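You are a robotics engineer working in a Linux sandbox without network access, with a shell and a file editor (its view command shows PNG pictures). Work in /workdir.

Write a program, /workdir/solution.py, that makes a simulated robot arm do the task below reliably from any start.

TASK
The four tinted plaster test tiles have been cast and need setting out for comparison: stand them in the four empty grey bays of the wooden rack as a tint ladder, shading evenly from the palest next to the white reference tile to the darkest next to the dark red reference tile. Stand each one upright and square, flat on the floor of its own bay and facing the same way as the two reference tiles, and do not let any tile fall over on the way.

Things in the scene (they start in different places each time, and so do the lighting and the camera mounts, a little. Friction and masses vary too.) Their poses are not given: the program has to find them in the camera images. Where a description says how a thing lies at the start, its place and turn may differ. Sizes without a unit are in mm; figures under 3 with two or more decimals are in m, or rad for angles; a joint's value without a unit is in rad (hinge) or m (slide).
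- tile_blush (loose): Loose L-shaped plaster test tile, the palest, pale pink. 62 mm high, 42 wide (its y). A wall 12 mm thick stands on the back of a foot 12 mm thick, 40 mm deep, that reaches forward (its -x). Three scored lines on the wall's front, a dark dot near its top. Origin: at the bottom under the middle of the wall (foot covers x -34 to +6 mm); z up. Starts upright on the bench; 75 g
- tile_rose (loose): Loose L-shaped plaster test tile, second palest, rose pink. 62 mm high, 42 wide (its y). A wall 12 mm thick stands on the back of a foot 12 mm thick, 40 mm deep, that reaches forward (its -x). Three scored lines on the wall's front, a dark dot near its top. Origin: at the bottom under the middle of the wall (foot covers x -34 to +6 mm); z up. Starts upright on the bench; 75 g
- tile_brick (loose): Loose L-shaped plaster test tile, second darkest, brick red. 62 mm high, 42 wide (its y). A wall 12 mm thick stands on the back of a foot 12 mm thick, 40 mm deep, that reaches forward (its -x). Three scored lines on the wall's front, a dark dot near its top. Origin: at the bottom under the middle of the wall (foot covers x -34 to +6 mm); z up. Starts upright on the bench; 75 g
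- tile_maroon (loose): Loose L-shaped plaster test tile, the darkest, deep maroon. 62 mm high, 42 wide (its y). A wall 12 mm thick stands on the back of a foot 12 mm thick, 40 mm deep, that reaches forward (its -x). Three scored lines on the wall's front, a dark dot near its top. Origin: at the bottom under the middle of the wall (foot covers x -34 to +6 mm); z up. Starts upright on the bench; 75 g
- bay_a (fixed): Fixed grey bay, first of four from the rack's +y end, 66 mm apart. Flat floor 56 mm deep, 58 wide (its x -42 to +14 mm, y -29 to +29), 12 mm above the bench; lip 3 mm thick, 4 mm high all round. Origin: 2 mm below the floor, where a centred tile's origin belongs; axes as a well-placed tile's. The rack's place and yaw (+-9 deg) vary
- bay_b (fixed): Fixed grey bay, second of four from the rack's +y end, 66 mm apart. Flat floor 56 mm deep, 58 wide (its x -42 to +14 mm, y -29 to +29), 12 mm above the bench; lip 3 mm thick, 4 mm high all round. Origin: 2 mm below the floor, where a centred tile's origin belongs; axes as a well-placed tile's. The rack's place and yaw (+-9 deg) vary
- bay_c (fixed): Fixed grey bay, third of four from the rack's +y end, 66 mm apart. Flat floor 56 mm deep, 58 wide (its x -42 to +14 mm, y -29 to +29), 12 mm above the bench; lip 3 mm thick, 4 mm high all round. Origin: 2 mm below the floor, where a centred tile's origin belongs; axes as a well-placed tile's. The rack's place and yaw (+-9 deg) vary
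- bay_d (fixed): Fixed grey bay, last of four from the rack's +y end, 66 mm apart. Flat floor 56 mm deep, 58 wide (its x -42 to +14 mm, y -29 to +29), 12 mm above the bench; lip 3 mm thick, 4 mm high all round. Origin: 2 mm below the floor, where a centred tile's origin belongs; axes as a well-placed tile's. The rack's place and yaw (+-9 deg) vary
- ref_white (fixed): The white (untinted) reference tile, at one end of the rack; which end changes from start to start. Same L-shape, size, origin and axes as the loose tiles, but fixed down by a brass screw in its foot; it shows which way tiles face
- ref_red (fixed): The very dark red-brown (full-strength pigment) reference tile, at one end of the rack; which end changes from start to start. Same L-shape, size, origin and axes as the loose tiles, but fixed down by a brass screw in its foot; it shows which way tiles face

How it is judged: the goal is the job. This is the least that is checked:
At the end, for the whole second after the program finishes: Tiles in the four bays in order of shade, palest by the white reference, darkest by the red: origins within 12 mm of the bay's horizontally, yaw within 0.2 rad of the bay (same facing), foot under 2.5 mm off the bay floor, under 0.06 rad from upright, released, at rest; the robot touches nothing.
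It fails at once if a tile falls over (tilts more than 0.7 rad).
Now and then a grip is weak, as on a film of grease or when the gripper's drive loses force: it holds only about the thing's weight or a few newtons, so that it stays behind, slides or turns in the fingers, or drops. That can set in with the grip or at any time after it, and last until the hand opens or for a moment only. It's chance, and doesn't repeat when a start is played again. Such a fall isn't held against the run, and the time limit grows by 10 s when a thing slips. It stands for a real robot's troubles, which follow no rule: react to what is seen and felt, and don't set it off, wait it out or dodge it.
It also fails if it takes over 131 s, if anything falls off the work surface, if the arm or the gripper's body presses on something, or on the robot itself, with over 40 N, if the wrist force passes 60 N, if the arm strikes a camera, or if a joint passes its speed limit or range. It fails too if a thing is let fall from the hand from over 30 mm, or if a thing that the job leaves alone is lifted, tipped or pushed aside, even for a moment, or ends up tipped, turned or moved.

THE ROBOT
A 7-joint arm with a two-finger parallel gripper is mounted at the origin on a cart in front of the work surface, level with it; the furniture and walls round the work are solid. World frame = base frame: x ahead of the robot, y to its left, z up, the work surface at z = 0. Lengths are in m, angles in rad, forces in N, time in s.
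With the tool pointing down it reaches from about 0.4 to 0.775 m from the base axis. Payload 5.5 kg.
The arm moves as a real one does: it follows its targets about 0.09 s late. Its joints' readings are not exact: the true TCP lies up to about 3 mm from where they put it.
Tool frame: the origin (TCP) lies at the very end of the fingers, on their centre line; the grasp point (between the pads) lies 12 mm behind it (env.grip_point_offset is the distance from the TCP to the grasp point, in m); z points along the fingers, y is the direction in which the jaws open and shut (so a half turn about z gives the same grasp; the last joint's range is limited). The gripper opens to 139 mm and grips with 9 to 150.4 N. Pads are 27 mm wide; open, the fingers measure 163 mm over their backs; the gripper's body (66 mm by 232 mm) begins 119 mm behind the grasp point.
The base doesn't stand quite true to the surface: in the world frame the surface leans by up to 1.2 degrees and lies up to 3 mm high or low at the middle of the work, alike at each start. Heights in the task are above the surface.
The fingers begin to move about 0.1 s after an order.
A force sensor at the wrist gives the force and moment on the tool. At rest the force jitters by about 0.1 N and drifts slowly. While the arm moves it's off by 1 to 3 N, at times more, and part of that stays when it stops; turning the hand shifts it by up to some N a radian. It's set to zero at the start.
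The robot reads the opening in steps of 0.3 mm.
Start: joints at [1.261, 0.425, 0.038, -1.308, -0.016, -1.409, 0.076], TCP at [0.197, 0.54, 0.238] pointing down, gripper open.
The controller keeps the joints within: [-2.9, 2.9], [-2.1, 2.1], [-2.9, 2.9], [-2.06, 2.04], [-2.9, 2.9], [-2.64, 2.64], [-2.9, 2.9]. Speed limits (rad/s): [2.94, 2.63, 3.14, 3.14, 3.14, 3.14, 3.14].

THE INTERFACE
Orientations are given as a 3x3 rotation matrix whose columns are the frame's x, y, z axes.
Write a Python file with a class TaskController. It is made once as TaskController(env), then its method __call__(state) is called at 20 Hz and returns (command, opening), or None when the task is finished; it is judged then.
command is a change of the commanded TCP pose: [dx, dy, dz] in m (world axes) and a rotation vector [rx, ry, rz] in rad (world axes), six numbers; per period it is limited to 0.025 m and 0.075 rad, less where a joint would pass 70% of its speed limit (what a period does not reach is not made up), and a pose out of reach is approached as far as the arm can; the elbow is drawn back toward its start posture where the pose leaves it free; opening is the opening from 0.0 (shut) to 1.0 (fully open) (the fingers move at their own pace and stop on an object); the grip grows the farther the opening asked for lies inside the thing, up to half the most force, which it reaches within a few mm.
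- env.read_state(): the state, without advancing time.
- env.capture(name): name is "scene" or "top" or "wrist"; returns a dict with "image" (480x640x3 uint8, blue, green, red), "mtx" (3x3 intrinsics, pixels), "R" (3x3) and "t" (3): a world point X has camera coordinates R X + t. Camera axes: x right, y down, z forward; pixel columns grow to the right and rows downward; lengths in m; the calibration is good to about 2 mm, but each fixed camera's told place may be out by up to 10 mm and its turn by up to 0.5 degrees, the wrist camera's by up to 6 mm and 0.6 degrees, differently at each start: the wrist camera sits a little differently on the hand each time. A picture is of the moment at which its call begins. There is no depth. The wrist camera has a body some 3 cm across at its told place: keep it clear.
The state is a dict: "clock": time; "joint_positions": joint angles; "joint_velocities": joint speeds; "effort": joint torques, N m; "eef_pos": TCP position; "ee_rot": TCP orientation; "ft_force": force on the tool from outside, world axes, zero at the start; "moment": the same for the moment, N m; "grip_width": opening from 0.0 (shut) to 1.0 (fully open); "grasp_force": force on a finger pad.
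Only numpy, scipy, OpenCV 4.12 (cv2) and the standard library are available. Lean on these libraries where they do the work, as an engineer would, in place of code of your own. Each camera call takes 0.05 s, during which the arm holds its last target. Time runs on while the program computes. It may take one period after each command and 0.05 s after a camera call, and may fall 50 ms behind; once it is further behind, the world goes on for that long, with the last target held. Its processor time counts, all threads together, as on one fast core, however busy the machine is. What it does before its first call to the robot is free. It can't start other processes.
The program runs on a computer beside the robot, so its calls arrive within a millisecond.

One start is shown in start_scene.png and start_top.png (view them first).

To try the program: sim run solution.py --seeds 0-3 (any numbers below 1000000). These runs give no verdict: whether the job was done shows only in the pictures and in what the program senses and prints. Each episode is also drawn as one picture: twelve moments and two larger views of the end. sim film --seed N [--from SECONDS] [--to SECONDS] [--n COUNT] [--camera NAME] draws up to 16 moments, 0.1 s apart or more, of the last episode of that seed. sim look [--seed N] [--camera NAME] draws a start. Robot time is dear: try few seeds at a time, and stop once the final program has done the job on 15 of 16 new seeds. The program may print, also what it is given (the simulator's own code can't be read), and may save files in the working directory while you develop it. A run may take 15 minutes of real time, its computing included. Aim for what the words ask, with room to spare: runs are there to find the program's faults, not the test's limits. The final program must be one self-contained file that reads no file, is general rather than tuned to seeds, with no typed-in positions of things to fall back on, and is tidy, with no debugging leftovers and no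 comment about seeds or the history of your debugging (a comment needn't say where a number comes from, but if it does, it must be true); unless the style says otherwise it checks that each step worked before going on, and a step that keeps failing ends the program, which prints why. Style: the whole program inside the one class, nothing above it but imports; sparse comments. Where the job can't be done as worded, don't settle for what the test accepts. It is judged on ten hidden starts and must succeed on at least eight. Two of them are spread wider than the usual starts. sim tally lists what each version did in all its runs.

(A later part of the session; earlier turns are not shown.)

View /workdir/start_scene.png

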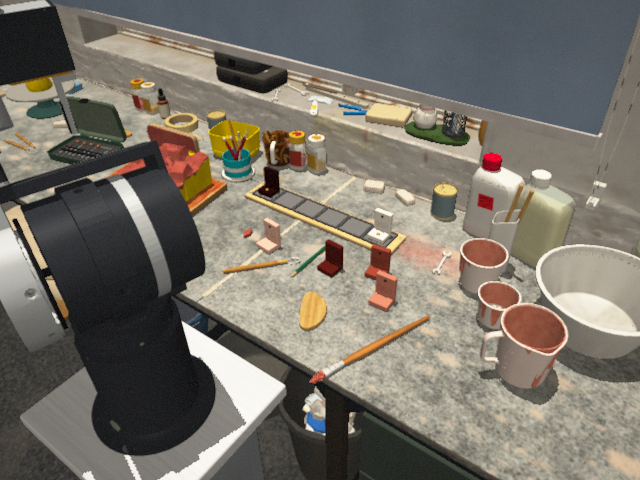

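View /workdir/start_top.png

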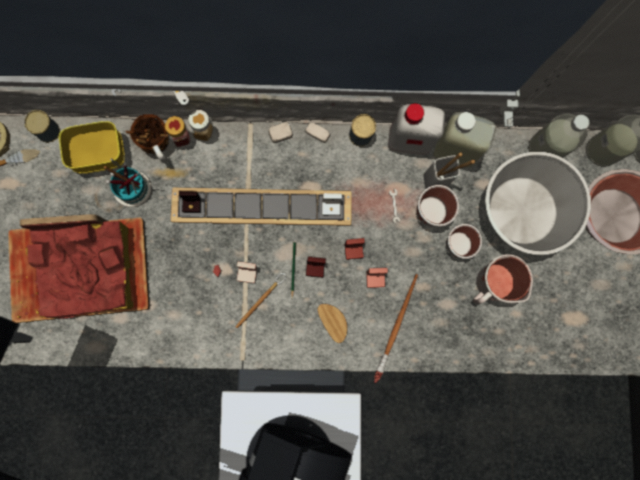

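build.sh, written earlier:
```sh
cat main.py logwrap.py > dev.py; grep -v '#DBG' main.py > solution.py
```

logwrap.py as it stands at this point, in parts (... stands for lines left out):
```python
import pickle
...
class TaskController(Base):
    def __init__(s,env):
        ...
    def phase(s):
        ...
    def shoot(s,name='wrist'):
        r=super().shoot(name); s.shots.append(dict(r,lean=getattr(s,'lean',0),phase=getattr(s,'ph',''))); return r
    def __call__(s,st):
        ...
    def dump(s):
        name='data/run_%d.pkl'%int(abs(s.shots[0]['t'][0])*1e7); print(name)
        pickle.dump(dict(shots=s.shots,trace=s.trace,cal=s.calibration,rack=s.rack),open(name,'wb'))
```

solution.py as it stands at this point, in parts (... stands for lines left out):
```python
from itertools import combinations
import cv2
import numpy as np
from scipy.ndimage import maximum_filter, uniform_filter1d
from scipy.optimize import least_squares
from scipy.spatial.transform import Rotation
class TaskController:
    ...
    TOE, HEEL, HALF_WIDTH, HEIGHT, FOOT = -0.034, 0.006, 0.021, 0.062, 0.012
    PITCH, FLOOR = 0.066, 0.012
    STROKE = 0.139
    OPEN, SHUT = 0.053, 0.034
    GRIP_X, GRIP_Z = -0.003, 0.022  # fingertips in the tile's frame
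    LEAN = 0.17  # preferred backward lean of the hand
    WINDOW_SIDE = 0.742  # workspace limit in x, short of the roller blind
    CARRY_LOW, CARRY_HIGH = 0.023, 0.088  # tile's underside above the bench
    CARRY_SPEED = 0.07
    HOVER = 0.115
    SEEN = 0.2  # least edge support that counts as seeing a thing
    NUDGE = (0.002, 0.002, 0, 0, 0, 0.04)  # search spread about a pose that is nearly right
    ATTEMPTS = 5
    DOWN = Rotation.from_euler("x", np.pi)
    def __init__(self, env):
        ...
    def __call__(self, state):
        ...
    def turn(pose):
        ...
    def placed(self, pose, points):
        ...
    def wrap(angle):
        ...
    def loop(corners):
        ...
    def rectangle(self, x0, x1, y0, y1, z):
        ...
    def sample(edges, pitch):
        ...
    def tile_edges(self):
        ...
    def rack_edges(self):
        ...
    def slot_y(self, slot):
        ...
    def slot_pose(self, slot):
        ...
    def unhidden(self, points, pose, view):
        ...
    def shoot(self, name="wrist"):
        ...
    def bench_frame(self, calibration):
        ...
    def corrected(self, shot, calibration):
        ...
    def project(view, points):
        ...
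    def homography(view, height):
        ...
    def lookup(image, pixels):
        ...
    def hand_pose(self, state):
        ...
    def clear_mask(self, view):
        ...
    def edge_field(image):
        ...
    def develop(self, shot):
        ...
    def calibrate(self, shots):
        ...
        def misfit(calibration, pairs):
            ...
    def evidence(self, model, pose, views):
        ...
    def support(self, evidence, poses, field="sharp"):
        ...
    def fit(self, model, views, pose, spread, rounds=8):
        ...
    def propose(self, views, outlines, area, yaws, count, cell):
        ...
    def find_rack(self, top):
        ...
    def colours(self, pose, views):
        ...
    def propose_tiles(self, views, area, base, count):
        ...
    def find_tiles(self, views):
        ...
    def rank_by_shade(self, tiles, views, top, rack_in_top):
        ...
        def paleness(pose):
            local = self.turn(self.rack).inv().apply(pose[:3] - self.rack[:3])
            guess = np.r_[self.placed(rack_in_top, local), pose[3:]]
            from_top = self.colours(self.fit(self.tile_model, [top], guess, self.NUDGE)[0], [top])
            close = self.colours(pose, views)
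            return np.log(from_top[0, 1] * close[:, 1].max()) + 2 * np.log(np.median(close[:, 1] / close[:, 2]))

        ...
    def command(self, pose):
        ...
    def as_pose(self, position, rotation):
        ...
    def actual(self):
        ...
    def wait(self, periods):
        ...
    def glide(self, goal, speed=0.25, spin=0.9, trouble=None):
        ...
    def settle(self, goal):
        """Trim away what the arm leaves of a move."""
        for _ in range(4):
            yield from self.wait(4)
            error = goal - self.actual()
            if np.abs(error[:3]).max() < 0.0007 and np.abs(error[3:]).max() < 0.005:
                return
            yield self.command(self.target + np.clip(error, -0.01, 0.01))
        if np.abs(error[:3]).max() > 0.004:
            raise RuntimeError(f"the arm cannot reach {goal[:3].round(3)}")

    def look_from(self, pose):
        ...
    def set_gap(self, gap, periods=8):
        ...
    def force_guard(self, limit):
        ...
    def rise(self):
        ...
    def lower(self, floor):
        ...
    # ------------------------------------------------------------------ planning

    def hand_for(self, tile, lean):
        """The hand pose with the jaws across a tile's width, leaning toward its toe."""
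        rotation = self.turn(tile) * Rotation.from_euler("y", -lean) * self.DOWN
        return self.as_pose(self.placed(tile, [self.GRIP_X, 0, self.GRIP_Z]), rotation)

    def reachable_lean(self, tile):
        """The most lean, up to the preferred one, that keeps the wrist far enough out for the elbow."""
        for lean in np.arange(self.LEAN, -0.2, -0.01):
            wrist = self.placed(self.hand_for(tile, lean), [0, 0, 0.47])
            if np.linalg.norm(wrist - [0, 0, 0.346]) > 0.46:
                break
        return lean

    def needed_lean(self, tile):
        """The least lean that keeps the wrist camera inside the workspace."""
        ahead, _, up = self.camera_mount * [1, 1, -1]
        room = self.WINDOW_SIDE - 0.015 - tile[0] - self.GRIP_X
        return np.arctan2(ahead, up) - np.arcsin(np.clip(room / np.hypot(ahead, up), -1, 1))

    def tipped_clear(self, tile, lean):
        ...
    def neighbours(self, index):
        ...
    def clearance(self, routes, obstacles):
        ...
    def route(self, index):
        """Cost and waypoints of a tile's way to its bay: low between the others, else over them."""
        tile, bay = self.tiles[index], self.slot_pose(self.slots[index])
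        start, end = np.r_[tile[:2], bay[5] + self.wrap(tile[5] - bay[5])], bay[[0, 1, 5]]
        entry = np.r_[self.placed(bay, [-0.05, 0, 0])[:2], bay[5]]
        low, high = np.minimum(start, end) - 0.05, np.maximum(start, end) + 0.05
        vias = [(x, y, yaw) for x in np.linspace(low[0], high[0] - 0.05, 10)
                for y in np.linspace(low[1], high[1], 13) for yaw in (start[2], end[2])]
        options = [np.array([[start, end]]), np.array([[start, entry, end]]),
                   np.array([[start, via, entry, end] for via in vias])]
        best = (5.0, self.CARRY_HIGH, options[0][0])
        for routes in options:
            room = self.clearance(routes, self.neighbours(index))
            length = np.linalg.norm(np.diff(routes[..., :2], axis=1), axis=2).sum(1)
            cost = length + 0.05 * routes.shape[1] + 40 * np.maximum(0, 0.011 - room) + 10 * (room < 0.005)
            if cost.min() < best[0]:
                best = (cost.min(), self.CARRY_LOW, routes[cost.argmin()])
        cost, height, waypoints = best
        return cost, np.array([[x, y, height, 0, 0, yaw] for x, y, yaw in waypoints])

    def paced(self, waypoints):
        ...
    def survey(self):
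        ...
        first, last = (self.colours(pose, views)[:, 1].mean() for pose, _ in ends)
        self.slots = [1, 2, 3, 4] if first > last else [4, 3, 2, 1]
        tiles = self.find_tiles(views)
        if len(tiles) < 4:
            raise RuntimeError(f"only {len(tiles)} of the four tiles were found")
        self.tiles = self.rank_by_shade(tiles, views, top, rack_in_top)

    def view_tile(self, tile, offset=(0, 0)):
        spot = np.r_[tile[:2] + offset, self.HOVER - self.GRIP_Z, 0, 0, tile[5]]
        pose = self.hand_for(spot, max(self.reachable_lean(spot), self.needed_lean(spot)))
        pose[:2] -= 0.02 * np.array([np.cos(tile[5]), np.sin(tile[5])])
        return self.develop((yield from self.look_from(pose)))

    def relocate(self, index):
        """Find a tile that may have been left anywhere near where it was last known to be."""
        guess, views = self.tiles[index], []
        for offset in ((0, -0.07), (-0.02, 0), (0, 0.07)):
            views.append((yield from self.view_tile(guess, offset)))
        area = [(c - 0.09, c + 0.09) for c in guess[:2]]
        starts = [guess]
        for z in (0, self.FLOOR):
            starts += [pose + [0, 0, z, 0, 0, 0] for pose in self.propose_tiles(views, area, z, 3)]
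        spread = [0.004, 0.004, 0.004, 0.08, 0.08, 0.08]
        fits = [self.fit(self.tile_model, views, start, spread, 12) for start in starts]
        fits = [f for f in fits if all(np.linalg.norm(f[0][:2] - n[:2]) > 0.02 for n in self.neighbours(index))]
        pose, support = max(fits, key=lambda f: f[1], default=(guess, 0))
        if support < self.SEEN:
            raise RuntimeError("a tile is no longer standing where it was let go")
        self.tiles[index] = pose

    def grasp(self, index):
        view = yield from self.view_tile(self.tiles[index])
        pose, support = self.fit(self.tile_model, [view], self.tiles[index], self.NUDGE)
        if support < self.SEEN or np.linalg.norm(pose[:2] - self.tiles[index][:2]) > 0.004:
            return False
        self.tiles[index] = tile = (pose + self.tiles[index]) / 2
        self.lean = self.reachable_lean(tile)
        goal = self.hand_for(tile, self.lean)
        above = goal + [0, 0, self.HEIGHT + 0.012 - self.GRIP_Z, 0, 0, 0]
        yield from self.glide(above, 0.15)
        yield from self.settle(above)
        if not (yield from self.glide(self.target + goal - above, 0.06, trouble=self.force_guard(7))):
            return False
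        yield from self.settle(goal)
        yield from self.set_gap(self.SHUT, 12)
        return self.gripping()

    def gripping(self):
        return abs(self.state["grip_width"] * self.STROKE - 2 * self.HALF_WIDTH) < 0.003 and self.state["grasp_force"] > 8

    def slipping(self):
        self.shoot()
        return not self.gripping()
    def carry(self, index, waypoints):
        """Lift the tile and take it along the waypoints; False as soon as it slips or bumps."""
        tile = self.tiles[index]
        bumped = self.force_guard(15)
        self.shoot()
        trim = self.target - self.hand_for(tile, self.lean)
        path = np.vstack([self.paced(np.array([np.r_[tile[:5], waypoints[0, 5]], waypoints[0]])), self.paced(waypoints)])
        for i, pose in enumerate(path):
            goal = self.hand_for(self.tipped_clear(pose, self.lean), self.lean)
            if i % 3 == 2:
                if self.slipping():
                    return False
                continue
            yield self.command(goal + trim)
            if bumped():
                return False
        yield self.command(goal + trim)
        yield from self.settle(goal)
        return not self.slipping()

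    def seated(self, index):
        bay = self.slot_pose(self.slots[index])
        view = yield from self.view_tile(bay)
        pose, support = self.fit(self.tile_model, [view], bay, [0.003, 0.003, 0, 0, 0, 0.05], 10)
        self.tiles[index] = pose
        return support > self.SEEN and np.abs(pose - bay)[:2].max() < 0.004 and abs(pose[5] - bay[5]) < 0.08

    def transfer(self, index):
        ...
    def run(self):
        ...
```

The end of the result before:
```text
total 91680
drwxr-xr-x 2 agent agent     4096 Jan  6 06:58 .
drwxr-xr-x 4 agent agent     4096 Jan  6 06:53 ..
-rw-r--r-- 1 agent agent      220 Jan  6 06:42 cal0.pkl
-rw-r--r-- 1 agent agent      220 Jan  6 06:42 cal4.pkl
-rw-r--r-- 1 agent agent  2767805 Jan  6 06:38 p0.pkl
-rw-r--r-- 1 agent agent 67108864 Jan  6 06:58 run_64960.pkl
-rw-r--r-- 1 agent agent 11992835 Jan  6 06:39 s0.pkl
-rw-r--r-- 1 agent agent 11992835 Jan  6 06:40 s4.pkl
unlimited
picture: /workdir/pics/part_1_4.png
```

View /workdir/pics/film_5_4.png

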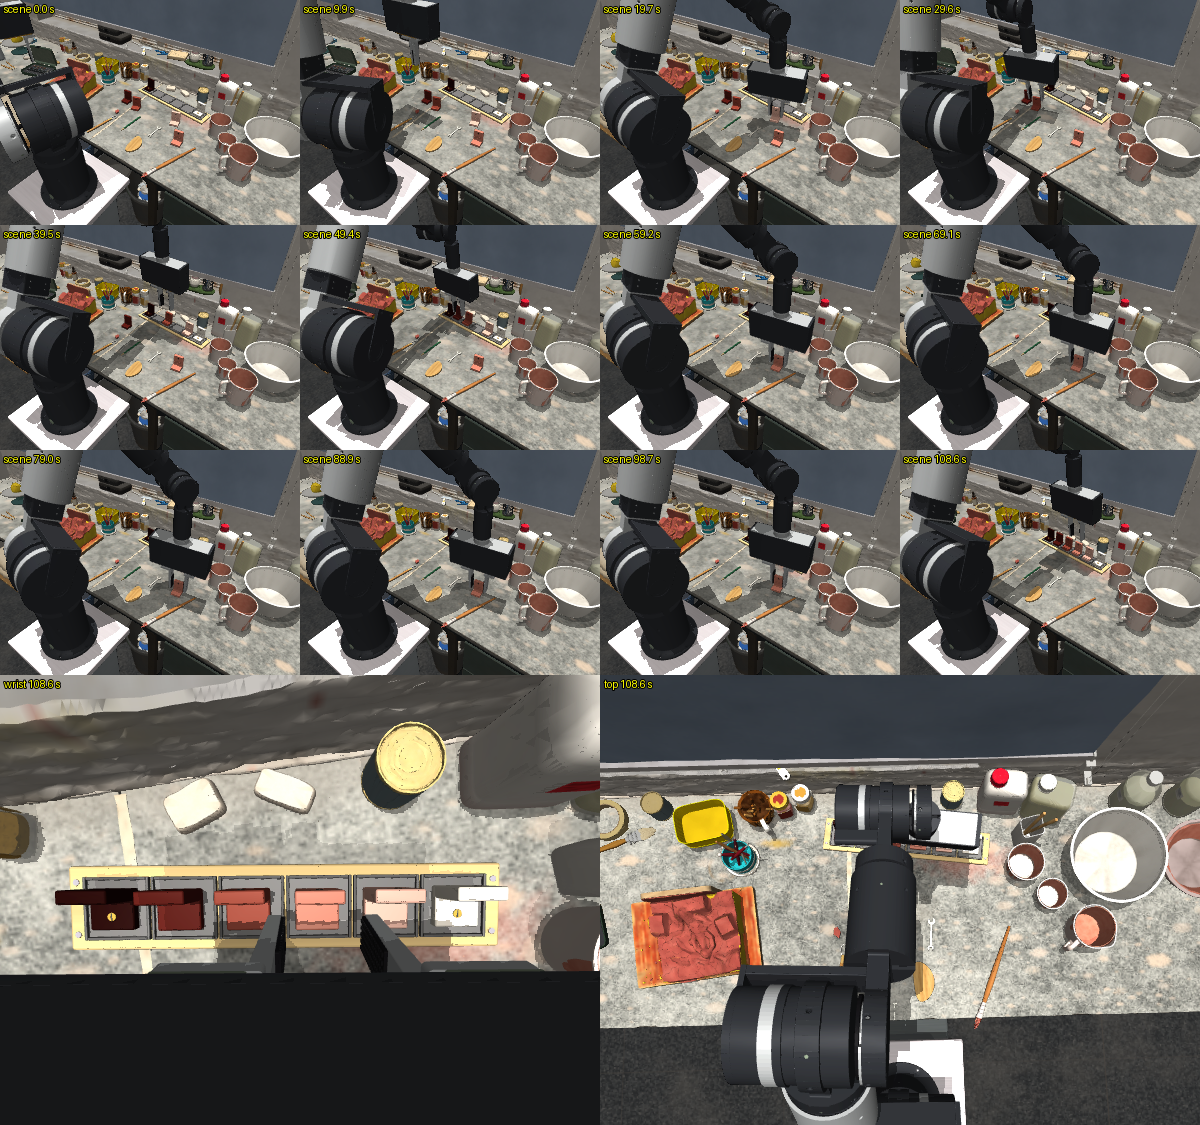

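```bash
cd /workdir; rm data/run_*; python3 - <<'E'
w=open('logwrap.py').read().replace("shots=s.shots,","shots=[dict(x,image=cv2.imencode('.jpg',x['image'][:350] if x['name']=='wrist' else x['image'],[cv2.IMWRITE_JPEG_QUALITY,97,cv2.IMWRITE_JPEG_SAMPLING_FACTOR,cv2.IMWRITE_JPEG_SAMPLING_FACTOR_444])[1]) for x in s.shots],")
w=w.replace("lean=getattr(s,'lean',0)","lean=getattr(s,'lean',0),held=getattr(s,'held',None)")
open('logwrap.py','w').write(w)
s=open('main.py').read()
s=s.replace('''        bumped = self.force_guard(15)
''','')
s=s.replace('''        self.lean = self.reachable_lean(tile)
''','''        self.lean = self.reachable_lean(tile)
        self.unloaded = np.array(self.state["ft_force"])
''')
s=s.replace("            if bumped():","            if pose[2] > tile[2] + 0.008 and np.linalg.norm(self.state['ft_force'] - self.unloaded) > 15:")
s=s.replace('''        self.tiles[index] = pose

''','''        if pose[2] < 0.005 and np.abs(pose[3:5]).max() < 0.06:
            pose = self.fit(self.tile_model, views, np.r_[pose[:2], 0, 0, 0, pose[5]], self.NUDGE)[0]
        self.tiles[index] = pose

''')
open('main.py','w').write(s)
E
sh build.sh; sim run dev.py --seeds 11,23 | grep -v cand
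```

```text
seed 11: ran (73.28 s, 2.77 s of it while the program computed)
  peaks (forces smoothed over 0.04 s; joint_speed as a share of its limit): {'wrist_N': 16.68, 'joint_speed': 0.38}
  printed:
       rack [ 0.6364 -0.0221  0.      0.      0.     -0.1385] [ 0.6238 -0.0235  0.      0.      0.     -0.1411] 0.3873619115772609 [(array([ 0.0012,  0.0011,  0.    ,  0.    ,  0.    , -0.0235]), np.float64(0.34339357282958466)), (array([ 0.0015,  0.0021, -0.    ,  0.    ,  0.    , -0.0064]), np.float64(0.3832303365071615))] [-0.0027  0.0075 -0.0006  0.0013  0.0033  0.0019  0.0067  0.0109 -0.0041]
       colour [ 0.432 -0.164  0.     0.     0.     5.584] [[48.0, 58.0, 129.0]] 86.0 0.52
       colour [0.553 0.194 0.    0.    0.    5.992] [[160.0, 175.5, 216.0]] 199.0 0.86
       colour [ 0.492 -0.258  0.     0.     0.     0.263] [[55.0, 64.5, 106.0]] 93.0 0.66
       colour [0.416 0.22  0.    0.    0.    0.478] [[13.0, 14.0, 38.0]] 28.0 0.39
       pre [-0.0002 -0.0001  0.      0.      0.      0.0086] 0.5260484954457224
       route 0.049999999999999906 [-0.0505  0.4957 -0.2794 -1.9161  0.1748 -0.7187  0.2691] [[0.432, -0.164, 0.023, -0.694], [0.641, 0.011, 0.023, -0.139]]
       lowered True True [ 0.6383  0.0113  0.035  -0.0001 -0.0514 -0.1386] 25.3667
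       seated [ 0.      0.0006 -0.      0.      0.      0.0057] 0.5162361621856689
       pre [-0.0006 -0.0001  0.      0.      0.      0.0158] 0.48685276361159335
       route 0.17 [-0.502   0.5291 -0.0242 -1.7906  0.2017 -0.724  -0.9376] [[0.492, -0.258, 0.023, 0.271], [0.582, -0.048, 0.023, -0.139], [0.632, -0.055, 0.023, -0.139]]
       lowered True True [ 0.6294 -0.0547  0.0345 -0.0005 -0.1703 -0.1379] 40.1667
       seated [ 0.0004  0.0003 -0.      0.      0.      0.0175] 0.5015988826751709
       pre [-0.0002 -0.001   0.      0.      0.      0.0033] 0.4367214679718018
       route 0.059999999999999915 [ 0.6401  0.4354 -0.1063 -1.9629  0.0817 -0.6914  0.0035] [[0.416, 0.219, 0.023, 0.48], [0.524, 0.127, 0.023, 0.48], [0.601, 0.083, 0.023, -0.139], [0.65, 0.076, 0.023, -0.139]]
       lowered True True [ 0.6474  0.0767  0.0346 -0.0002 -0.0615 -0.1386] 54.6167
       seated [-0.0004  0.0006  0.      0.      0.     -0.0021] 0.4732487201690674
       pre [ 0.     -0.0004  0.      0.      0.      0.0045] 0.442291259765625
       route 0.17 [ 0.5809  0.5877 -0.1338 -1.7442 -0.0517 -0.6968  0.8011] [[0.553, 0.194, 0.023, -0.289], [0.573, -0.113, 0.023, -0.139], [0.623, -0.12, 0.023, -0.139]]
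       lowered True True [ 0.6201 -0.1194  0.0339 -0.0002 -0.1716 -0.1386] 69.6167
       seated [0.001  0.0008 0.     0.     0.     0.0094] 0.4321295655803916
    All four tiles stand in their bays.
    data/run_55138.pkl
seed 23: ran (70.27 s, 3.17 s of it while the program computed)
  peaks (forces smoothed over 0.04 s; joint_speed as a share of its limit): {'wrist_N': 17.36, 'joint_speed': 0.38}
  printed:
       rack [ 0.6255  0.0736  0.      0.      0.     -0.1129] [ 0.6288  0.0652  0.      0.      0.     -0.1256] 0.3986612883939992 [(array([ 0.0012,  0.002 , -0.    ,  0.    ,  0.    , -0.015 ]), np.float64(0.3593362912264737)), (array([0.0008, 0.002 , 0.    , 0.    , 0.    , 0.0088]), np.float64(0.34853114288797526))] [-0.0072  0.0019  0.0007  0.0011  0.001  -0.0058  0.0083  0.0101 -0.0043]
       colour [0.502 0.187 0.    0.    0.    6.041] [[87.0, 105.0, 173.0]] 175.0 0.71
       colour [ 0.582 -0.204  0.     0.     0.     0.314] [[41.0, 50.0, 114.0]] 99.0 0.54
       colour [0.524 0.079 0.    0.    0.    6.145] [[139.0, 158.0, 201.0]] 220.0 0.85
       colour [0.486 0.012 0.    0.    0.    0.375] [[18.0, 20.0, 59.0]] 54.5 0.42
       pre [-0.0002 -0.0001  0.      0.      0.      0.0018] 0.488248342491058
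       route 0.09999999999999995 [ 0.1436  0.4459 -0.1083 -1.9497  0.1421 -0.6666 -0.4357] [[0.486, 0.012, 0.023, 0.376], [0.614, -0.025, 0.023, -0.113]]
       lowered True True [ 0.6114 -0.0243  0.0346  0.0004 -0.1009 -0.1128] 23.9
       seated [-0.0002  0.0003  0.      0.      0.      0.019 ] 0.507031947006414
       pre [-0.0007  0.0001  0.      0.      0.     -0.0038] 0.4375739213896961
       route 0.17 [ 0.3891  0.4895 -0.1582 -1.9236  0.0345 -0.5837  0.3683] [[0.524, 0.079, 0.023, -0.14], [0.637, 0.172, 0.023, -0.113]]
       lowered True True [ 0.634   0.1723  0.0339 -0.0005 -0.17   -0.1127] 36.1583
       seated [-0.0001  0.0008  0.      0.      0.      0.0119] 0.42916959597740645
       pre [-0.0001 -0.0003  0.      0.      0.     -0.0131] 0.518371444150626
       route 0.17 [ 0.6485  0.5208 -0.1775 -1.8821 -0.0265 -0.6274  0.7686] [[0.502, 0.187, 0.023, -0.248], [0.58, 0.112, 0.023, -0.113], [0.629, 0.106, 0.023, -0.113]]
       lowered True True [ 0.6265  0.1069  0.0335  0.0002 -0.1706 -0.113 ] 49.8167
       seated [ 0.0006  0.0008 -0.      0.      0.     -0.001 ] 0.49549088826993615
       pre [-0.0004 -0.0003  0.      0.      0.     -0.0017] 0.4899132510265672
       route 0.17 [-0.3723  0.6099  0.0147 -1.6399  0.1453 -0.7749 -0.7704] [[0.582, -0.205, 0.023, 0.313], [0.532, -0.111, 0.023, -0.113], [0.572, 0.046, 0.023, -0.113], [0.622, 0.041, 0.023, -0.113]]
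       lowered True False [ 0.619   0.0411  0.031  -0.0003 -0.1704 -0.1128] 66.3167
       seated [ 0.0001  0.0005 -0.      0.      0.     -0.0137] 0.5092729708043541
    All four tiles stand in their bays.
    data/run_380319.pkl
seed 11 drawn, picture: /workdir/pics/film_7_11.png
seed 23 drawn, picture: /workdir/pics/film_7_23.png
2 run
```

```bash
cd /workdir; cat > ld.py <<'E'
import pickle,numpy as np,cv2,sys,time
np.set_printoptions(precision=4,suppress=True,linewidth=220)
exec(open('main.py').read())
def load(f):
    D=pickle.load(open(f,'rb'))
    for s in D['shots']: s['image']=cv2.imdecode(s['image'],1)
    c=TaskController(None); c.calibration=D['cal']; c.rack=D['rack']
    return D,c
E
cat > tr.py <<'E'
from ld import *
D,c=load(sys.argv[1]); a,b=float(sys.argv[2]),float(sys.argv[3]); k=int(sys.argv[4])
for st,tg,gap,ph in [t for t in D['trace'] if a<=t[0]['clock']<=b][::k]:
    c.state=st; print('%.2f'%st['clock'],(c.actual()[:3]*1000).round(1),round(tg[2]*1000,1),st['ft_force'].round(2),round(st['grip_width']*139,1),round(gap*1000,1),round(st['grasp_force'],1),ph)
S=[s for s in D['shots'] if a<=s['state']['clock']<=b and s['name']=='wrist']
S=S[::max(1,len(S)//24+1)][:24]; ims=[]
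for s in S:
    im=cv2.resize(s['image'][200:350,265:425],None,fx=1.5,fy=1.5,interpolation=cv2.INTER_CUBIC); cv2.putText(im,'%.2f'%s['state']['clock'],(2,12),0,.45,(0,255,255)); ims.append(im)
ims+=[ims[0]*0]*(-len(ims)%6)
cv2.imwrite('m.png',np.vstack([np.hstack(ims[i:i+6]) for i in range(0,len(ims),6)]))
E
python3 tr.py data/run_380319.pkl 54 68 2
```

View /workdir/m.png

```text
54.02 [ 561.2 -209.9  115.6] 107.5 [-1.14 -3.29  1.14] 52.9 53.0 0.0 transfer/grasp/glide
54.12 [ 563.9 -210.4  112.6] 97.3 [-1.13 -3.33  1.68] 52.9 53.0 0.0 transfer/grasp/glide
54.22 [ 568.5 -209.9  103.4] 86.3 [-0.96 -2.79  1.19] 52.9 53.0 0.0 transfer/grasp/glide
54.32 [ 572.2 -207.9   90.2] 77.6 [-0.64 -4.03 -0.37] 52.9 53.0 0.0 transfer/grasp/glide
54.42 [ 575.9 -205.5   78.7] 74.0 [-0.05 -3.1  -0.65] 52.9 53.0 0.0 transfer/grasp/glide
54.52 [ 578.  -204.2   72.7] 74.0 [-0.07 -2.43 -1.23] 52.9 53.0 0.0 transfer/grasp/settle/wait
54.62 [ 578.7 -204.2   72.5] 74.0 [-0.86 -3.03  0.35] 52.9 53.0 0.0 transfer/grasp/settle/wait
54.72 [ 579.3 -204.4   73.8] 74.9 [-0.36 -3.06  0.4 ] 52.9 53.0 0.0 transfer/grasp/settle/wait
54.82 [ 579.4 -205.3   75. ] 74.9 [-0.61 -3.42  0.22] 52.9 53.0 0.0 transfer/grasp/settle/wait
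54.92 [ 579.6 -206.1   75.6] 73.3 [-0.61 -3.31  0.33] 52.9 53.0 0.0 transfer/grasp/settle
55.02 [ 579.9 -206.1   75.7] 73.3 [-0.27 -3.04  0.7 ] 52.9 53.0 0.0 transfer/grasp/settle/wait
55.12 [ 580.  -205.8   75.1] 73.3 [-0.68 -2.94  0.42] 52.9 53.0 0.0 transfer/grasp/settle/wait
55.22 [ 579.8 -205.8   74.5] 72.5 [-0.6  -3.18  0.53] 52.9 53.0 0.0 transfer/grasp/settle/wait
55.32 [ 579.5 -205.7   73.8] 72.5 [-0.77 -2.97  0.38] 52.9 53.0 0.0 transfer/grasp/settle/wait
55.42 [ 579.3 -205.6   73.3] 72.2 [-0.49 -2.97  0.27] 52.9 53.0 0.0 transfer/grasp/glide
55.52 [ 579.2 -205.5   73.1] 69.9 [-0.56 -2.87  0.7 ] 52.9 53.0 0.0 transfer/grasp/glide
55.62 [ 579.2 -205.4   72.2] 65.7 [-0.56 -2.85  0.69] 52.9 53.0 0.0 transfer/grasp/glide
55.72 [ 579.4 -205.5   68.5] 60.1 [-0.1  -2.77  1.22] 52.9 53.0 0.0 transfer/grasp/glide
55.82 [ 579.  -205.3   62.8] 53.5 [-0.65 -3.1   1.01] 52.9 53.0 0.0 transfer/grasp/glide
55.92 [ 578.8 -205.2   56. ] 46.5 [-0.2  -3.49  0.05] 52.9 53.0 0.0 transfer/grasp/glide
56.02 [ 578.7 -205.2   48.9] 39.5 [-1.04 -3.31  0.58] 52.9 53.0 0.0 transfer/grasp/glide
56.12 [ 578.6 -205.2   41.8] 33.0 [-0.82 -3.04  0.56] 52.9 53.0 0.0 transfer/grasp/glide
56.22 [ 578.6 -205.2   35.1] 27.3 [-0.66 -3.51  0.31] 52.9 53.0 0.0 transfer/grasp/glide
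56.32 [ 578.6 -205.2   29.2] 23.1 [-0.84 -3.31  0.65] 52.9 53.0 0.0 transfer/grasp/glide
56.42 [ 578.5 -205.2   24.5] 20.8 [-0.49 -2.93  0.22] 52.9 53.0 0.0 transfer/grasp/glide
56.52 [ 578.5 -205.2   21.6] 20.5 [-0.67 -3.06  0.31] 52.9 53.0 0.0 transfer/grasp/settle/wait
56.62 [ 578.6 -205.2   20.9] 20.5 [-0.56 -2.93  0.37] 52.9 53.0 0.0 transfer/grasp/settle/wait
56.72 [ 578.6 -205.2   20.9] 21.6 [-0.63 -3.31  0.4 ] 52.9 53.0 0.0 transfer/grasp/settle
56.82 [ 578.7 -205.2   20.9] 21.6 [-0.91 -3.14  0.2 ] 52.9 53.0 0.0 transfer/grasp/settle/wait
56.92 [ 578.9 -205.3   21.3] 21.6 [-0.84 -3.22  0.53] 52.9 53.0 0.0 transfer/grasp/settle/wait
57.02 [ 579.  -205.3   21.6] 21.6 [-0.94 -3.4   0.36] 52.9 51.2 0.0 transfer/grasp/set_gap
57.12 [ 579.  -205.3   21.8] 21.6 [-0.79 -3.29  0.34] 52.9 47.7 0.0 transfer/grasp/set_gap
57.22 [ 579.  -205.3   21.8] 21.6 [-0.83 -3.26  0.41] 50.3 44.3 0.0 transfer/grasp/set_gap
57.32 [ 579.  -205.3   21.9] 21.6 [-0.78 -3.15  0.18] 47.0 40.9 0.0 transfer/grasp/set_gap
57.42 [ 579.3 -205.4   22.1] 21.6 [-0.84 -3.28  0.56] 43.4 37.4 0.0 transfer/grasp/set_gap
57.52 [ 579.4 -205.5   22.2] 21.6 [-0.58 -3.04 -0.28] 41.7 34.0 75.2 transfer/grasp/set_gap
57.62 [ 579.5 -205.5   22.2] 21.6 [-0.86 -3.12 -0.15] 41.7 34.0 75.2 transfer/grasp/set_gap/wait
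57.72 [ 579.6 -205.6   22.3] 21.6 [-0.79 -3.12 -0.04] 41.9 34.0 12.2 transfer/grasp/set_gap/wait
57.82 [ 579.7 -205.6   22.4] 21.6 [-0.68 -2.99 -0.44] 41.9 34.0 11.2 transfer/grasp/set_gap/wait
57.97 [ 579.7 -205.6   22.5] 22.1 [-0.7  -3.4  -0.19] 41.9 34.0 11.2 transfer/carry
58.12 [ 579.7 -205.6   22.6] 26.6 [-0.39 -3.53 -0.7 ] 41.9 34.0 11.2 transfer/carry
58.27 [ 579.4 -205.3   26.7] 35.4 [ 0.01 -3.45 -1.09] 41.9 34.0 11.2 transfer/carry
58.42 [ 580.  -205.4   36.2] 42.3 [ 0.06 -3.56 -0.43] 41.9 34.0 11.2 transfer/carry
58.57 [ 580.4 -205.7   44. ] 44.6 [-0.26 -3.43  0.25] 41.9 34.0 11.2 transfer/carry
58.72 [ 579.8 -205.5   45.7] 44.6 [-0.67 -3.28 -0.54] 41.9 34.0 11.2 transfer/carry
58.87 [ 578.4 -204.5   45.2] 44.6 [-0.38 -3.72  0.06] 41.9 34.0 11.2 transfer/carry
59.02 [ 575.  -198.9   44.7] 44.6 [-0.96 -3.63  0.46] 41.9 34.0 11.2 transfer/carry
59.17 [ 570.7 -189.5   45.4] 44.6 [-0.77 -3.39  0.42] 41.9 34.0 11.2 transfer/carry
59.32 [ 566.1 -179.7   45.8] 44.6 [-1.11 -3.39  0.47] 41.9 34.0 11.2 transfer/carry
59.47 [ 561.2 -170.4   45.6] 44.6 [-1.66 -2.98 -0.02] 41.9 34.0 11.2 transfer/carry
59.62 [ 556.3 -161.1   45.6] 44.6 [-1.84 -2.69 -0.06] 41.9 34.0 11.2 transfer/carry
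59.77 [ 551.4 -151.7   45.6] 44.6 [-1.09 -3.84 -0.36] 41.9 34.0 11.2 transfer/carry
59.92 [ 546.5 -142.4   45.5] 44.6 [-1.29 -3.33  0.06] 41.9 34.0 11.2 transfer/carry
60.07 [ 541.6 -133.    45.5] 44.6 [-1.51 -3.6   0.04] 41.9 34.0 11.2 transfer/carry
60.22 [ 536.7 -123.7   45.5] 44.6 [-1.24 -4.25 -0.17] 41.9 34.0 11.2 transfer/carry
60.37 [ 532.6 -113.9   45.5] 44.6 [-2.19 -4.12 -0.21] 41.9 34.0 11.2 transfer/carry
60.52 [ 531.7 -103.9   45.5] 44.6 [-2.61 -4.28 -0.32] 41.9 34.0 11.2 transfer/carry
60.67 [533.8 -94.1  45.8] 44.6 [-1.45 -4.37 -0.09] 41.9 34.0 11.2 transfer/carry
60.82 [535.5 -84.2  45.7] 44.6 [-2.04 -4.42 -0.7 ] 41.9 34.0 11.2 transfer/carry
60.97 [538.3 -74.1  45.3] 44.6 [-2.06 -4.73 -0.08] 41.9 34.0 11.2 transfer/carry
61.12 [541.2 -63.9  45.2] 44.6 [-2.15 -4.98 -0.46] 41.9 34.0 11.2 transfer/carry
61.27 [544.2 -53.8  45.3] 44.6 [-1.89 -5.11 -0.16] 41.9 34.0 11.2 transfer/carry
61.42 [546.8 -43.6  45.3] 44.6 [-1.96 -5.14 -0.16] 41.9 34.0 11.2 transfer/carry
61.57 [549.2 -33.5  45.3] 44.6 [-2.14 -4.54 -0.32] 41.9 34.0 11.2 transfer/carry
61.72 [551.6 -23.3  45.2] 44.6 [-1.25 -4.74 -0.12] 41.9 34.0 11.2 transfer/carry
61.87 [554.2 -13.2  45.2] 44.6 [-2.13 -4.34 -0.54] 41.9 34.0 11.2 transfer/carry
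62.02 [556.7  -3.3  45.3] 44.6 [-2.29 -4.29 -0.94] 41.9 34.0 11.2 transfer/carry
62.17 [559.3   6.9  45.3] 44.6 [-1.66 -3.97 -0.94] 41.9 34.0 11.2 transfer/carry
62.32 [561.9  17.3  45.2] 44.6 [-1.76 -4.15 -0.91] 41.9 34.0 11.2 transfer/carry
62.47 [564.5  27.6  45.2] 44.6 [-2.01 -4.14 -0.49] 41.9 34.0 11.2 transfer/carry
62.62 [567.2  37.8  45.2] 44.6 [-1.7  -3.89 -0.66] 41.9 34.0 11.2 transfer/carry
62.77 [572.5  44.5  45.3] 44.6 [-2.49 -3.59 -0.88] 41.9 34.0 11.2 transfer/carry
62.92 [581.1  46.6  45.2] 44.6 [-2.02 -3.53 -1.04] 41.9 34.0 11.2 transfer/carry
63.07 [591.6  44.4  44.9] 44.6 [-1.86 -3.77 -1.19] 41.9 34.0 11.2 transfer/carry
63.22 [602.   42.6  44.9] 44.6 [-1.48 -4.31 -1.02] 41.9 34.0 11.2 transfer/carry
63.37 [611.9  41.6  45. ] 44.6 [-1.17 -4.41 -0.47] 41.9 34.0 11.2 transfer/carry
63.52 [617.5  41.   44.8] 44.6 [-1.09 -4.32 -0.55] 41.9 34.0 11.2 transfer/carry
63.62 [618.7  40.9  44.9] 44.6 [-1.68 -4.2  -0.65] 41.9 34.0 11.2 transfer/carry/settle/wait
63.72 [618.9  41.1  44.8] 44.6 [-2.01 -4.34 -0.4 ] 41.9 34.0 11.2 transfer/carry/settle/wait
63.82 [619.2  41.3  44.8] 44.3 [-1.99 -4.47 -0.07] 41.9 34.0 11.2 transfer/lower
63.97 [618.9  41.2  45. ] 43.7 [-1.91 -4.26 -0.03] 41.9 34.0 11.2 transfer/lower
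64.07 [618.4  41.2  44.5] 43.1 [-2.03 -4.38 -0.26] 41.9 34.0 11.2 transfer/lower
64.17 [618.7  41.2  43.9] 42.5 [-1.69 -4.48 -0.48] 41.9 34.0 11.2 transfer/lower
64.27 [618.9  41.1  43.5] 41.9 [-1.83 -4.22 -0.38] 41.9 34.0 11.2 transfer/lower
64.37 [619.   41.1  43. ] 41.3 [-1.75 -4.26 -0.02] 41.9 34.0 11.2 transfer/lower
64.47 [619.1  41.1  42.6] 40.7 [-1.84 -3.92 -0.28] 41.9 34.0 11.2 transfer/lower
64.57 [619.2  41.2  42.1] 40.1 [-1.77 -3.9  -0.08] 41.9 34.0 11.2 transfer/lower
64.67 [619.3  41.2  41.7] 39.5 [-1.72 -3.84 -0.08] 41.9 34.0 11.2 transfer/lower
64.77 [619.3  41.2  41.1] 38.9 [-1.53 -4.12 -0.14] 41.9 34.0 11.2 transfer/lower
64.87 [619.2  41.2  40.1] 38.3 [-1.64 -3.99 -0.11] 41.9 34.0 11.2 transfer/lower
64.97 [619.   41.1  39.3] 37.7 [-2.16 -4.22 -0.23] 41.9 34.0 11.2 transfer/lower
65.07 [619.   41.1  38.6] 37.1 [-2.11 -4.3  -0.35] 41.9 34.0 11.2 transfer/lower
65.17 [619.   41.1  37.9] 36.5 [-1.94 -4.29 -0.17] 41.9 34.0 11.2 transfer/lower
65.27 [619.   41.1  37.4] 35.9 [-1.74 -4.09 -0.13] 41.9 34.0 11.2 transfer/lower
65.37 [619.   41.1  36.7] 35.3 [-1.73 -4.06  0.  ] 41.9 34.0 11.2 transfer/lower
65.47 [619.   41.1  36.1] 34.7 [-1.42 -4.08 -0.47] 41.9 34.0 11.2 transfer/lower
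65.57 [619.   41.1  35.5] 34.1 [-1.63 -4.07 -0.68] 41.9 34.0 11.2 transfer/lower
65.67 [619.   41.1  34.9] 33.5 [-1.51 -4.08 -0.27] 41.9 34.0 11.2 transfer/lower
65.77 [619.1  41.1  34.4] 32.9 [-1.85 -4.36  1.7 ] 41.9 34.0 11.2 transfer/lower
65.87 [619.2  41.1  33.9] 32.3 [-1.52 -4.22  1.49] 41.9 34.0 11.2 transfer/lower
65.97 [619.2  41.1  33.3] 31.7 [-1.76 -4.24  1.69] 41.9 34.0 11.2 transfer/lower
66.07 [619.1  41.1  32.6] 31.1 [-1.8  -4.56  1.44] 41.9 34.0 11.2 transfer/lower
66.17 [619.1  41.1  32. ] 30.5 [-1.64 -4.16  1.43] 41.9 34.0 11.2 transfer/lower
66.27 [619.   41.1  31.3] 29.9 [-1.81 -4.43  1.59] 41.9 34.0 11.2 transfer/lower
66.37 [619.   41.1  30.7] 29.9 [-1.76 -4.27  1.53] 41.9 43.5 11.2 transfer/set_gap
66.47 [619.   41.1  30.5] 29.9 [-2.87 -3.68  5.21] 41.9 46.7 13.2 transfer/set_gap
66.57 [618.8  41.1  30.2] 29.9 [-1.75 -3.94  0.49] 44.5 49.8 0.0 transfer/set_gap
66.67 [618.7  41.1  30.1] 29.9 [-1.68 -4.07  0.57] 47.5 53.0 0.0 transfer/set_gap
66.77 [618.7  41.1  30. ] 29.9 [-1.83 -4.25  0.3 ] 50.6 53.0 0.0 transfer/set_gap/wait
66.87 [618.7  41.   29.9] 29.9 [-1.83 -4.26  0.64] 52.6 53.0 0.0 transfer/set_gap/wait
66.97 [618.6  41.   29.8] 29.9 [-1.93 -4.29  0.37] 52.9 53.0 0.0 transfer/set_gap/wait
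67.07 [618.7  41.   29.8] 33.6 [-2.09 -4.22 -0.02] 52.9 53.0 0.0 transfer/rise/glide
67.17 [618.3  41.   31.3] 43.2 [-1.36 -4.11 -1.48] 52.9 53.0 0.0 transfer/rise/glide
67.27 [617.4  40.8  38.5] 56.8 [-2.4  -4.48 -1.63] 52.9 53.0 0.0 transfer/rise/glide
67.37 [618.4  41.   52.4] 72.5 [-2.58 -4.53 -0.82] 52.9 53.0 0.0 transfer/rise/glide
67.47 [619.3  41.1  68.9] 88.1 [-1.46 -4.61  1.13] 52.9 53.0 0.0 transfer/rise/glide
67.57 [619.7  41.2  85.5] 101.7 [-1.75 -3.66  0.87] 52.9 53.0 0.0 transfer/rise/glide
67.67 [620.   41.2 100.3] 111.3 [-1.25 -4.09  0.43] 52.9 53.0 0.0 transfer/rise/glide
67.77 [620.2  41.3 111.5] 115.0 [-1.3  -4.33  1.66] 52.9 53.0 0.0 transfer/rise/glide
67.87 [620.1  41.2 116.6] 115.0 [-0.72 -4.31  1.63] 52.9 53.0 0.0 transfer/seated/view_tile/look_from/glide
67.97 [616.3  41.1 115.5] 115.0 [-0.14 -4.35 -0.36] 52.9 53.0 0.0 transfer/seated/view_tile/look_from/glide
```

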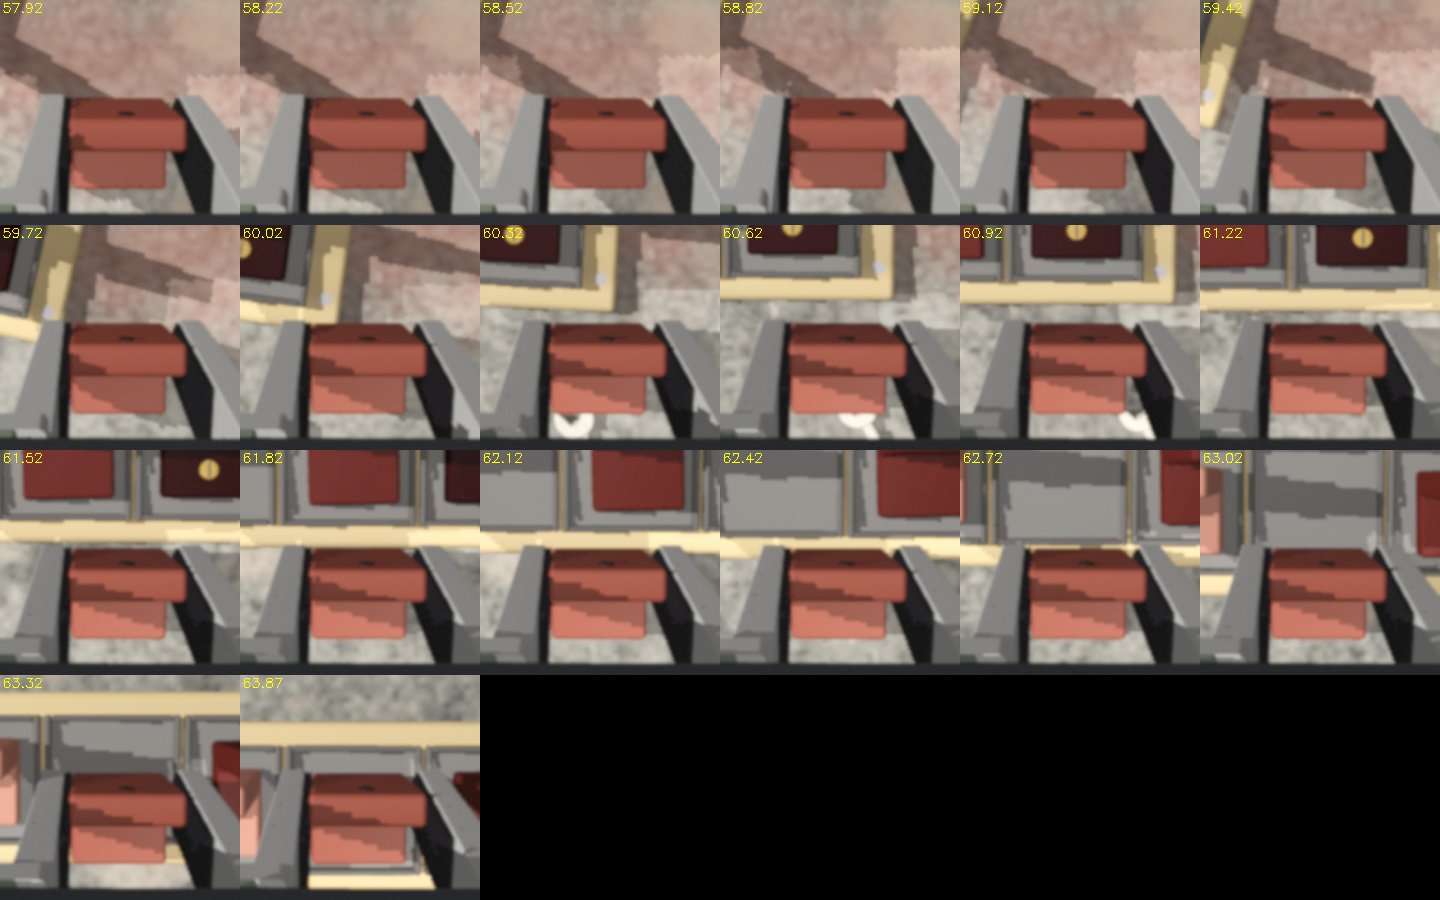

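```bash
cd /workdir; python3 - <<'E'
s=open('main.py').read()
def rep(a,b):
    global s
    assert a in s,a
    s=s.replace(a,b)
def block(a,b,new):
    global s
    i=s.index(a); j=s.index(b,i) if b else len(s)
    s=s[:i]+new+s[j:]
block("    def gripping","    def seated",'''    def firm(self):
        width = self.state["grip_width"] * self.STROKE
        return abs(width - 2 * self.HALF_WIDTH) < 0.003 and self.state["grasp_force"] > 40

    def in_hand(self, shot):
        """Pixels of the held tile's corners as the wrist camera shows them, and their support."""
        view = self.corrected(shot, self.calibration)
        position, rotation = self.hand_pose(shot["state"])
        attitude = rotation * self.DOWN * Rotation.from_euler("y", self.lean)
        origin = position - attitude.apply([self.GRIP_X, 0, self.GRIP_Z])
        view.update(R=view["R"] @ attitude.as_matrix(), t=view["R"] @ origin + view["t"])
        left, top = (self.project(view, np.array([-0.01, 0, 0.03])) - 80).astype(int)
        view["mtx"] = view["mtx"] - [[0, 0, left], [0, 0, top], [0, 0, 0]]
        view["sharp"] = self.edge_field(view["image"][top:top + 160, left:left + 160])
        view["soft"] = cv2.GaussianBlur(view["sharp"], (0, 0), 1.5)
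        view["mask"] = np.ones((160, 160), np.uint8)
        pose, support = self.fit(self.tile_model, [view], self.held, [0.002, 0.0005, 0.004, 0, 0.04, 0], 6)
        return pose, support

    def slid(self):
        pose, support = self.in_hand(self.shoot())
        shift = np.abs(pose - self.held)
        if shift[2] > 0.005 or shift[4] > 0.1 or shift[0] > 0.004 or support < 0.5 * self.held_support: print('   SLID', self.state['clock'], pose, self.held, support, self.held_support)  #DBG
        return shift[2] > 0.005 or shift[4] > 0.1 or shift[0] > 0.004 or support < 0.5 * self.held_support

    def carry(self, index, waypoints):
        pass

''')
open('main2.py','w').write(s)
E
cat > ih.py <<'E'
from ld import *
exec(open(sys.argv[1]).read())
import ld,glob; ld.TaskController=TaskController
cv2.setNumThreads(1)
for f in sys.argv[2:]:
    D,c=load(f); groups=[];last=-9
    for s in D['shots']:
        if 'carry' in s['phase'] or 'grasp/set_gap' in s['phase']:
            if s['state']['clock']-last>2: groups.append([])
            groups[-1].append(s); last=s['state']['clock']
    for g in groups:
        c.lean=g[0]['lean']; c.held=np.zeros(6); c.held,s0=c.in_hand(g[0]); t=time.time()
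        R=np.array([np.r_[c.in_hand(s)] for s in g]); t=(time.time()-t)/len(g)
        print('%.1f'%g[0]['state']['clock'],len(g),c.held[[0,1,2,4]],'%.2f'%s0,'max',np.abs(R[:,:6]-c.held).max(0)[[0,1,2,4]],'sup',R[:,6].min().round(2),'%.3f'%t)
E
python3 ih.py main2.py data/run_*.pkl
python3 - <<'E'
import glob
src=open('/workdir/kin.py').read()
exec(src[:src.index('for L3')])
S=[t[0] for f in glob.glob('/workdir/data/run_*') for t in pickle.load(open(f,'rb'))['trace'][::25]]
r=least_squares(lambda p:np.r_[np.concatenate([fk(s['joint_positions'],p)[0]-s['eef_pos'] for s in S])],[.3,.4,.4,.45]+[0]*7);p=r.x;print(p,abs(r.fun).max())
for s in sorted(S,key=lambda s:s['joint_positions'][3])[:12]: print(s['joint_positions'],np.linalg.norm(s['eef_pos']-s['ee_rot'][:,2]*p[3]-[0,0,p[0]]))
E
```

```text
18.6 22 [-0.0025  0.0002 -0.0087  0.0144] 0.44 max [0.0052 0.002  0.0076 0.0125] sup 0.39 0.011
30.8 23 [-0.0017  0.0007 -0.0055  0.0109] 0.52 max [0.0036 0.003  0.0074 0.0107] sup 0.33 0.010
43.9 24 [-0.0007  0.0005 -0.0045  0.0072] 0.54 max [0.005  0.0019 0.0041 0.0173] sup 0.43 0.011
57.9 39 [-0.0016  0.0007 -0.0075  0.0049] 0.53 max [0.0048 0.0028 0.0161 0.0819] sup 0.25 0.011
18.3 35 [-0.0021  0.0001 -0.008   0.0088] 0.49 max [0.0044 0.0027 0.0158 0.037 ] sup 0.32 0.011
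33.0 35 [-0.0019  0.0002 -0.007   0.014 ] 0.51 max [0.0049 0.0032 0.0072 0.008 ] sup 0.36 0.011
47.3 36 [-0.0023  0.0002 -0.0074  0.0029] 0.47 max [0.0068 0.0035 0.0183 0.1134] sup 0.26 0.011
61.1 43 [-0.0014  0.0004 -0.0073  0.0189] 0.49 max [0.0045 0.0037 0.0095 0.0569] sup 0.22 0.012
[ 0.324  0.467  0.383  0.448 -0.    -0.    -0.     0.099 -0.076 -0.06  -0.   ] 2.0159751645820734e-10
[ 0.627  0.174 -0.068 -2.03   0.014 -0.793  0.076] 0.4497587001062016
[ 0.634  0.433 -0.098 -1.966  0.076 -0.69   0.009] 0.4665545633393375
[ 0.14   0.444 -0.103 -1.952  0.139 -0.667 -0.433] 0.46752441455514526
[ 0.118  0.293 -0.383 -1.94   0.08  -0.821  0.4  ] 0.45654282462528106
[ 0.645  0.4   -0.119 -1.935  0.078 -0.754 -0.002] 0.4756640678950278
[ 0.614  0.356 -0.072 -1.932  0.046 -0.797  0.036] 0.4816283152960759
[ 0.387  0.489 -0.156 -1.924  0.032 -0.584  0.37 ] 0.47920027680340727
[ 0.152  0.411 -0.12  -1.923  0.134 -0.728 -0.422] 0.47679614370866996
[-0.05   0.496 -0.279 -1.916  0.175 -0.719  0.269] 0.4661348367776022
[ 0.138  0.369 -0.099 -1.911  0.11  -0.779 -0.404] 0.48377759334699844
[ 0.128  0.362 -0.085 -1.907  0.1   -0.797 -0.394] 0.486423165483168
[ 0.383  0.446 -0.148 -1.906  0.015 -0.645  0.383] 0.48700574564319965
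```

```bash
cd /workdir; python3 - <<'E'
s=open('main.py').read()
def rep(a,b):
    global s
    assert a in s,a
    s=s.replace(a,b)
def block(a,b,new):
    global s
    i=s.index(a); j=s.index(b,i) if b else len(s)
    s=s[:i]+new+s[j:]
block("    def reachable_lean","    def needed_lean",'''    def reachable_lean(self, tile):
        """The most lean, up to the preferred one, that keeps the wrist far enough out for the elbow."""
        for lean in np.arange(max(self.LEAN, self.needed_lean(tile) + tile[4]), -0.5, -0.01):
            out = np.hypot(*tile[:2]) + self.GRIP_X - self.TOOL * np.sin(lean - tile[4])
            up = tile[2] + self.GRIP_Z + self.TOOL * np.cos(lean - tile[4]) - self.SHOULDER
            if np.hypot(out, up) > self.FOLDED:
                break
        return lean

''')
rep("    CARRY_LOW,","    TOOL, SHOULDER, FOLDED = 0.448, 0.324, 0.457  # wrist to TCP, shoulder height, least shoulder to wrist\n    CARRY_LOW,")
rep("for yaw in (start[2], end[2])]","for yaw in (start[2], end[2])\n                if np.hypot(x, y) > min(np.hypot(*tile[:2]), 0.55) - 0.005]")
block("    def view_tile","    def relocate",'''    def view_tile(self, tile, sideways=0.0):
        spot = np.r_[tile[:2], self.HOVER - self.GRIP_Z, 0, 0, self.wrap(tile[5])]
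        spot[:3] = self.placed(spot, [-0.02, sideways, 0])
        return self.develop((yield from self.look_from(self.hand_for(spot, self.reachable_lean(spot)))))

''')
rep('''for offset in ((0, -0.07), (-0.02, 0), (0, 0.07)):
            views.append((yield from self.view_tile(guess, offset)))''','''for sideways in (-0.07, 0.07, 0):
            views.append((yield from self.view_tile(guess, sideways)))''')
rep('''        yield from self.set_gap(self.SHUT, 12)
        return self.gripping()
''','''        for _ in range(3):
            yield from self.set_gap(self.SHUT, 12)
            if self.firm():
                return True
            print('   WEAK at grip', self.state['clock'], self.state['grasp_force'], self.state['grip_width'])  #DBG
            yield from self.set_gap(self.OPEN)
        return False
''')
block("    def gripping","    def seated",'''    def firm(self):
        width = self.state["grip_width"] * self.STROKE
        return abs(width - 2 * self.HALF_WIDTH) < 0.003 and self.state["grasp_force"] > 40

    def slide_watch(self):
        """A test of whether the tile has moved between the fingers since now; each call takes a picture."""
        shot = self.shoot()
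        view = self.corrected(shot, self.calibration)
        position, rotation = self.hand_pose(shot["state"])
        attitude = rotation * self.DOWN * Rotation.from_euler("y", self.lean)
        origin = position - attitude.apply([self.GRIP_X, 0, self.GRIP_Z])
        view.update(R=view["R"] @ attitude.as_matrix(), t=view["R"] @ origin + view["t"])
        left, top = (self.project(view, np.array([-0.01, 0, 0.03])) - 80).astype(int)
        view.update(mtx=view["mtx"] - [[0, 0, left], [0, 0, top], [0, 0, 0]], mask=np.ones((160, 160), np.uint8))

        def measure(image, guess):
            view["sharp"] = self.edge_field(image[top:top + 160, left:left + 160])
            view["soft"] = cv2.GaussianBlur(view["sharp"], (0, 0), 1.5)
            return self.fit(self.tile_model, [view], guess, [0.0015, 0.0005, 0.003, 0, 0.03, 0], 6)

        held, first_support = measure(shot["image"], measure(shot["image"], np.zeros(6))[0])

        def slid():
            pose, support = measure(self.shoot()["image"], held)
            self.dbg = np.r_[pose - held, support / first_support]  #DBG
            return (np.abs(pose - held)[[0, 2, 4]] > [0.004, 0.007, 0.12]).any() or support < 0.55 * first_support

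        return slid

    def carry(self, index, waypoints):
        """Lift the tile and take it along the waypoints; stops and returns False if it slides or bumps."""
        tile, slid, firm = self.tiles[index], self.slide_watch(), True
        trim = self.target - self.hand_for(tile, self.lean)
        lift = self.paced(np.array([np.r_[tile[:5], waypoints[0, 5]], waypoints[0]]))
        last_good = self.target
        for i, pose in enumerate(np.vstack([lift, self.paced(waypoints)])):
            goal = self.hand_for(self.tipped_clear(pose, self.lean), self.lean)
            lost = False
            if firm and not self.firm():
                # The drive has weakened: stand still to see whether the tile still holds.
                print('   WEAK in carry', self.state['clock'], self.state['grasp_force'], pose)  #DBG
                firm, last_good = False, self.actual()
                for _ in range(3):
                    yield from self.wait(1)
                    lost = lost or slid()
            elif i % 3 == 2:
                here = self.actual()
                lost = slid()
                last_good = last_good if lost else here
            else:
                yield self.command(goal + trim)
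                lost = i >= len(lift) and np.linalg.norm(self.state["ft_force"] - self.unloaded) > 15
            if lost:
                print('   LOST', self.state['clock'], self.state['grasp_force'], pose, self.dbg, self.state['ft_force'])  #DBG
                # Backing up undoes any dragging of a tile that has come down on the bench.
                yield self.command(last_good)
                yield from self.wait(4)
                return False
        yield self.command(goal + trim)
        yield from self.settle(goal)
        return not slid()

''')
rep("2 * np.log(np.median(close","4 * np.log(np.median(close")
rep('''        for _ in range(4):
            yield from self.wait(4)''','''        for _ in range(4):
            yield from self.wait(5)''')
rep("max() < 0.0007","max() < 0.0008")
open('main.py','w').write(s)
w=open('logwrap.py').read().replace("held=getattr(s,'held',None)","dbg=getattr(s,'dbg',None)")
open('logwrap.py','w').write(w)
E
cat > ih.py <<'E'
from ld import *
cv2.setNumThreads(1)
for f in sys.argv[1:]:
    D,c=load(f); groups=[];last=-9; print(f)
    for s in D['shots']:
        if 'carry' in s['phase'] or 'grasp/set_gap' in s['phase']:
            if s['state']['clock']-last>2: groups.append([])
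            groups[-1].append(s); last=s['state']['clock']
    for g in groups:
        c.lean=g[0]['lean']; it=iter(g); c.shoot=lambda:next(it); w=c.slide_watch()
        R=np.array([np.r_[w(),c.dbg] for s in g[1:]])
        print('%.1f'%g[0]['state']['clock'],len(g),R[:,0].sum(),'max',np.abs(R[:,1:7]).max(0)[[0,1,2,4]],'sup',R[:,7].min().round(2))
E
python3 ih.py data/run_*.pkl
```

```text
data/run_380319.pkl
18.6 22 0.0 max [0.0005 0.0002 0.0017 0.0134] sup 0.98
30.8 23 0.0 max [0.0003 0.0002 0.001  0.0076] sup 0.93
43.9 24 0.0 max [0.0005 0.0001 0.0019 0.0048] sup 0.95
57.9 39 0.0 max [0.0002 0.0001 0.0008 0.0038] sup 0.95
data/run_55138.pkl
18.3 35 0.0 max [0.0004 0.0004 0.002  0.0126] sup 0.98
33.0 35 0.0 max [0.0006 0.0002 0.001  0.0064] sup 0.94
47.3 36 0.0 max [0.0004 0.0002 0.0022 0.0077] sup 0.9
61.1 43 0.0 max [0.0005 0.0001 0.0024 0.0084] sup 0.9
```

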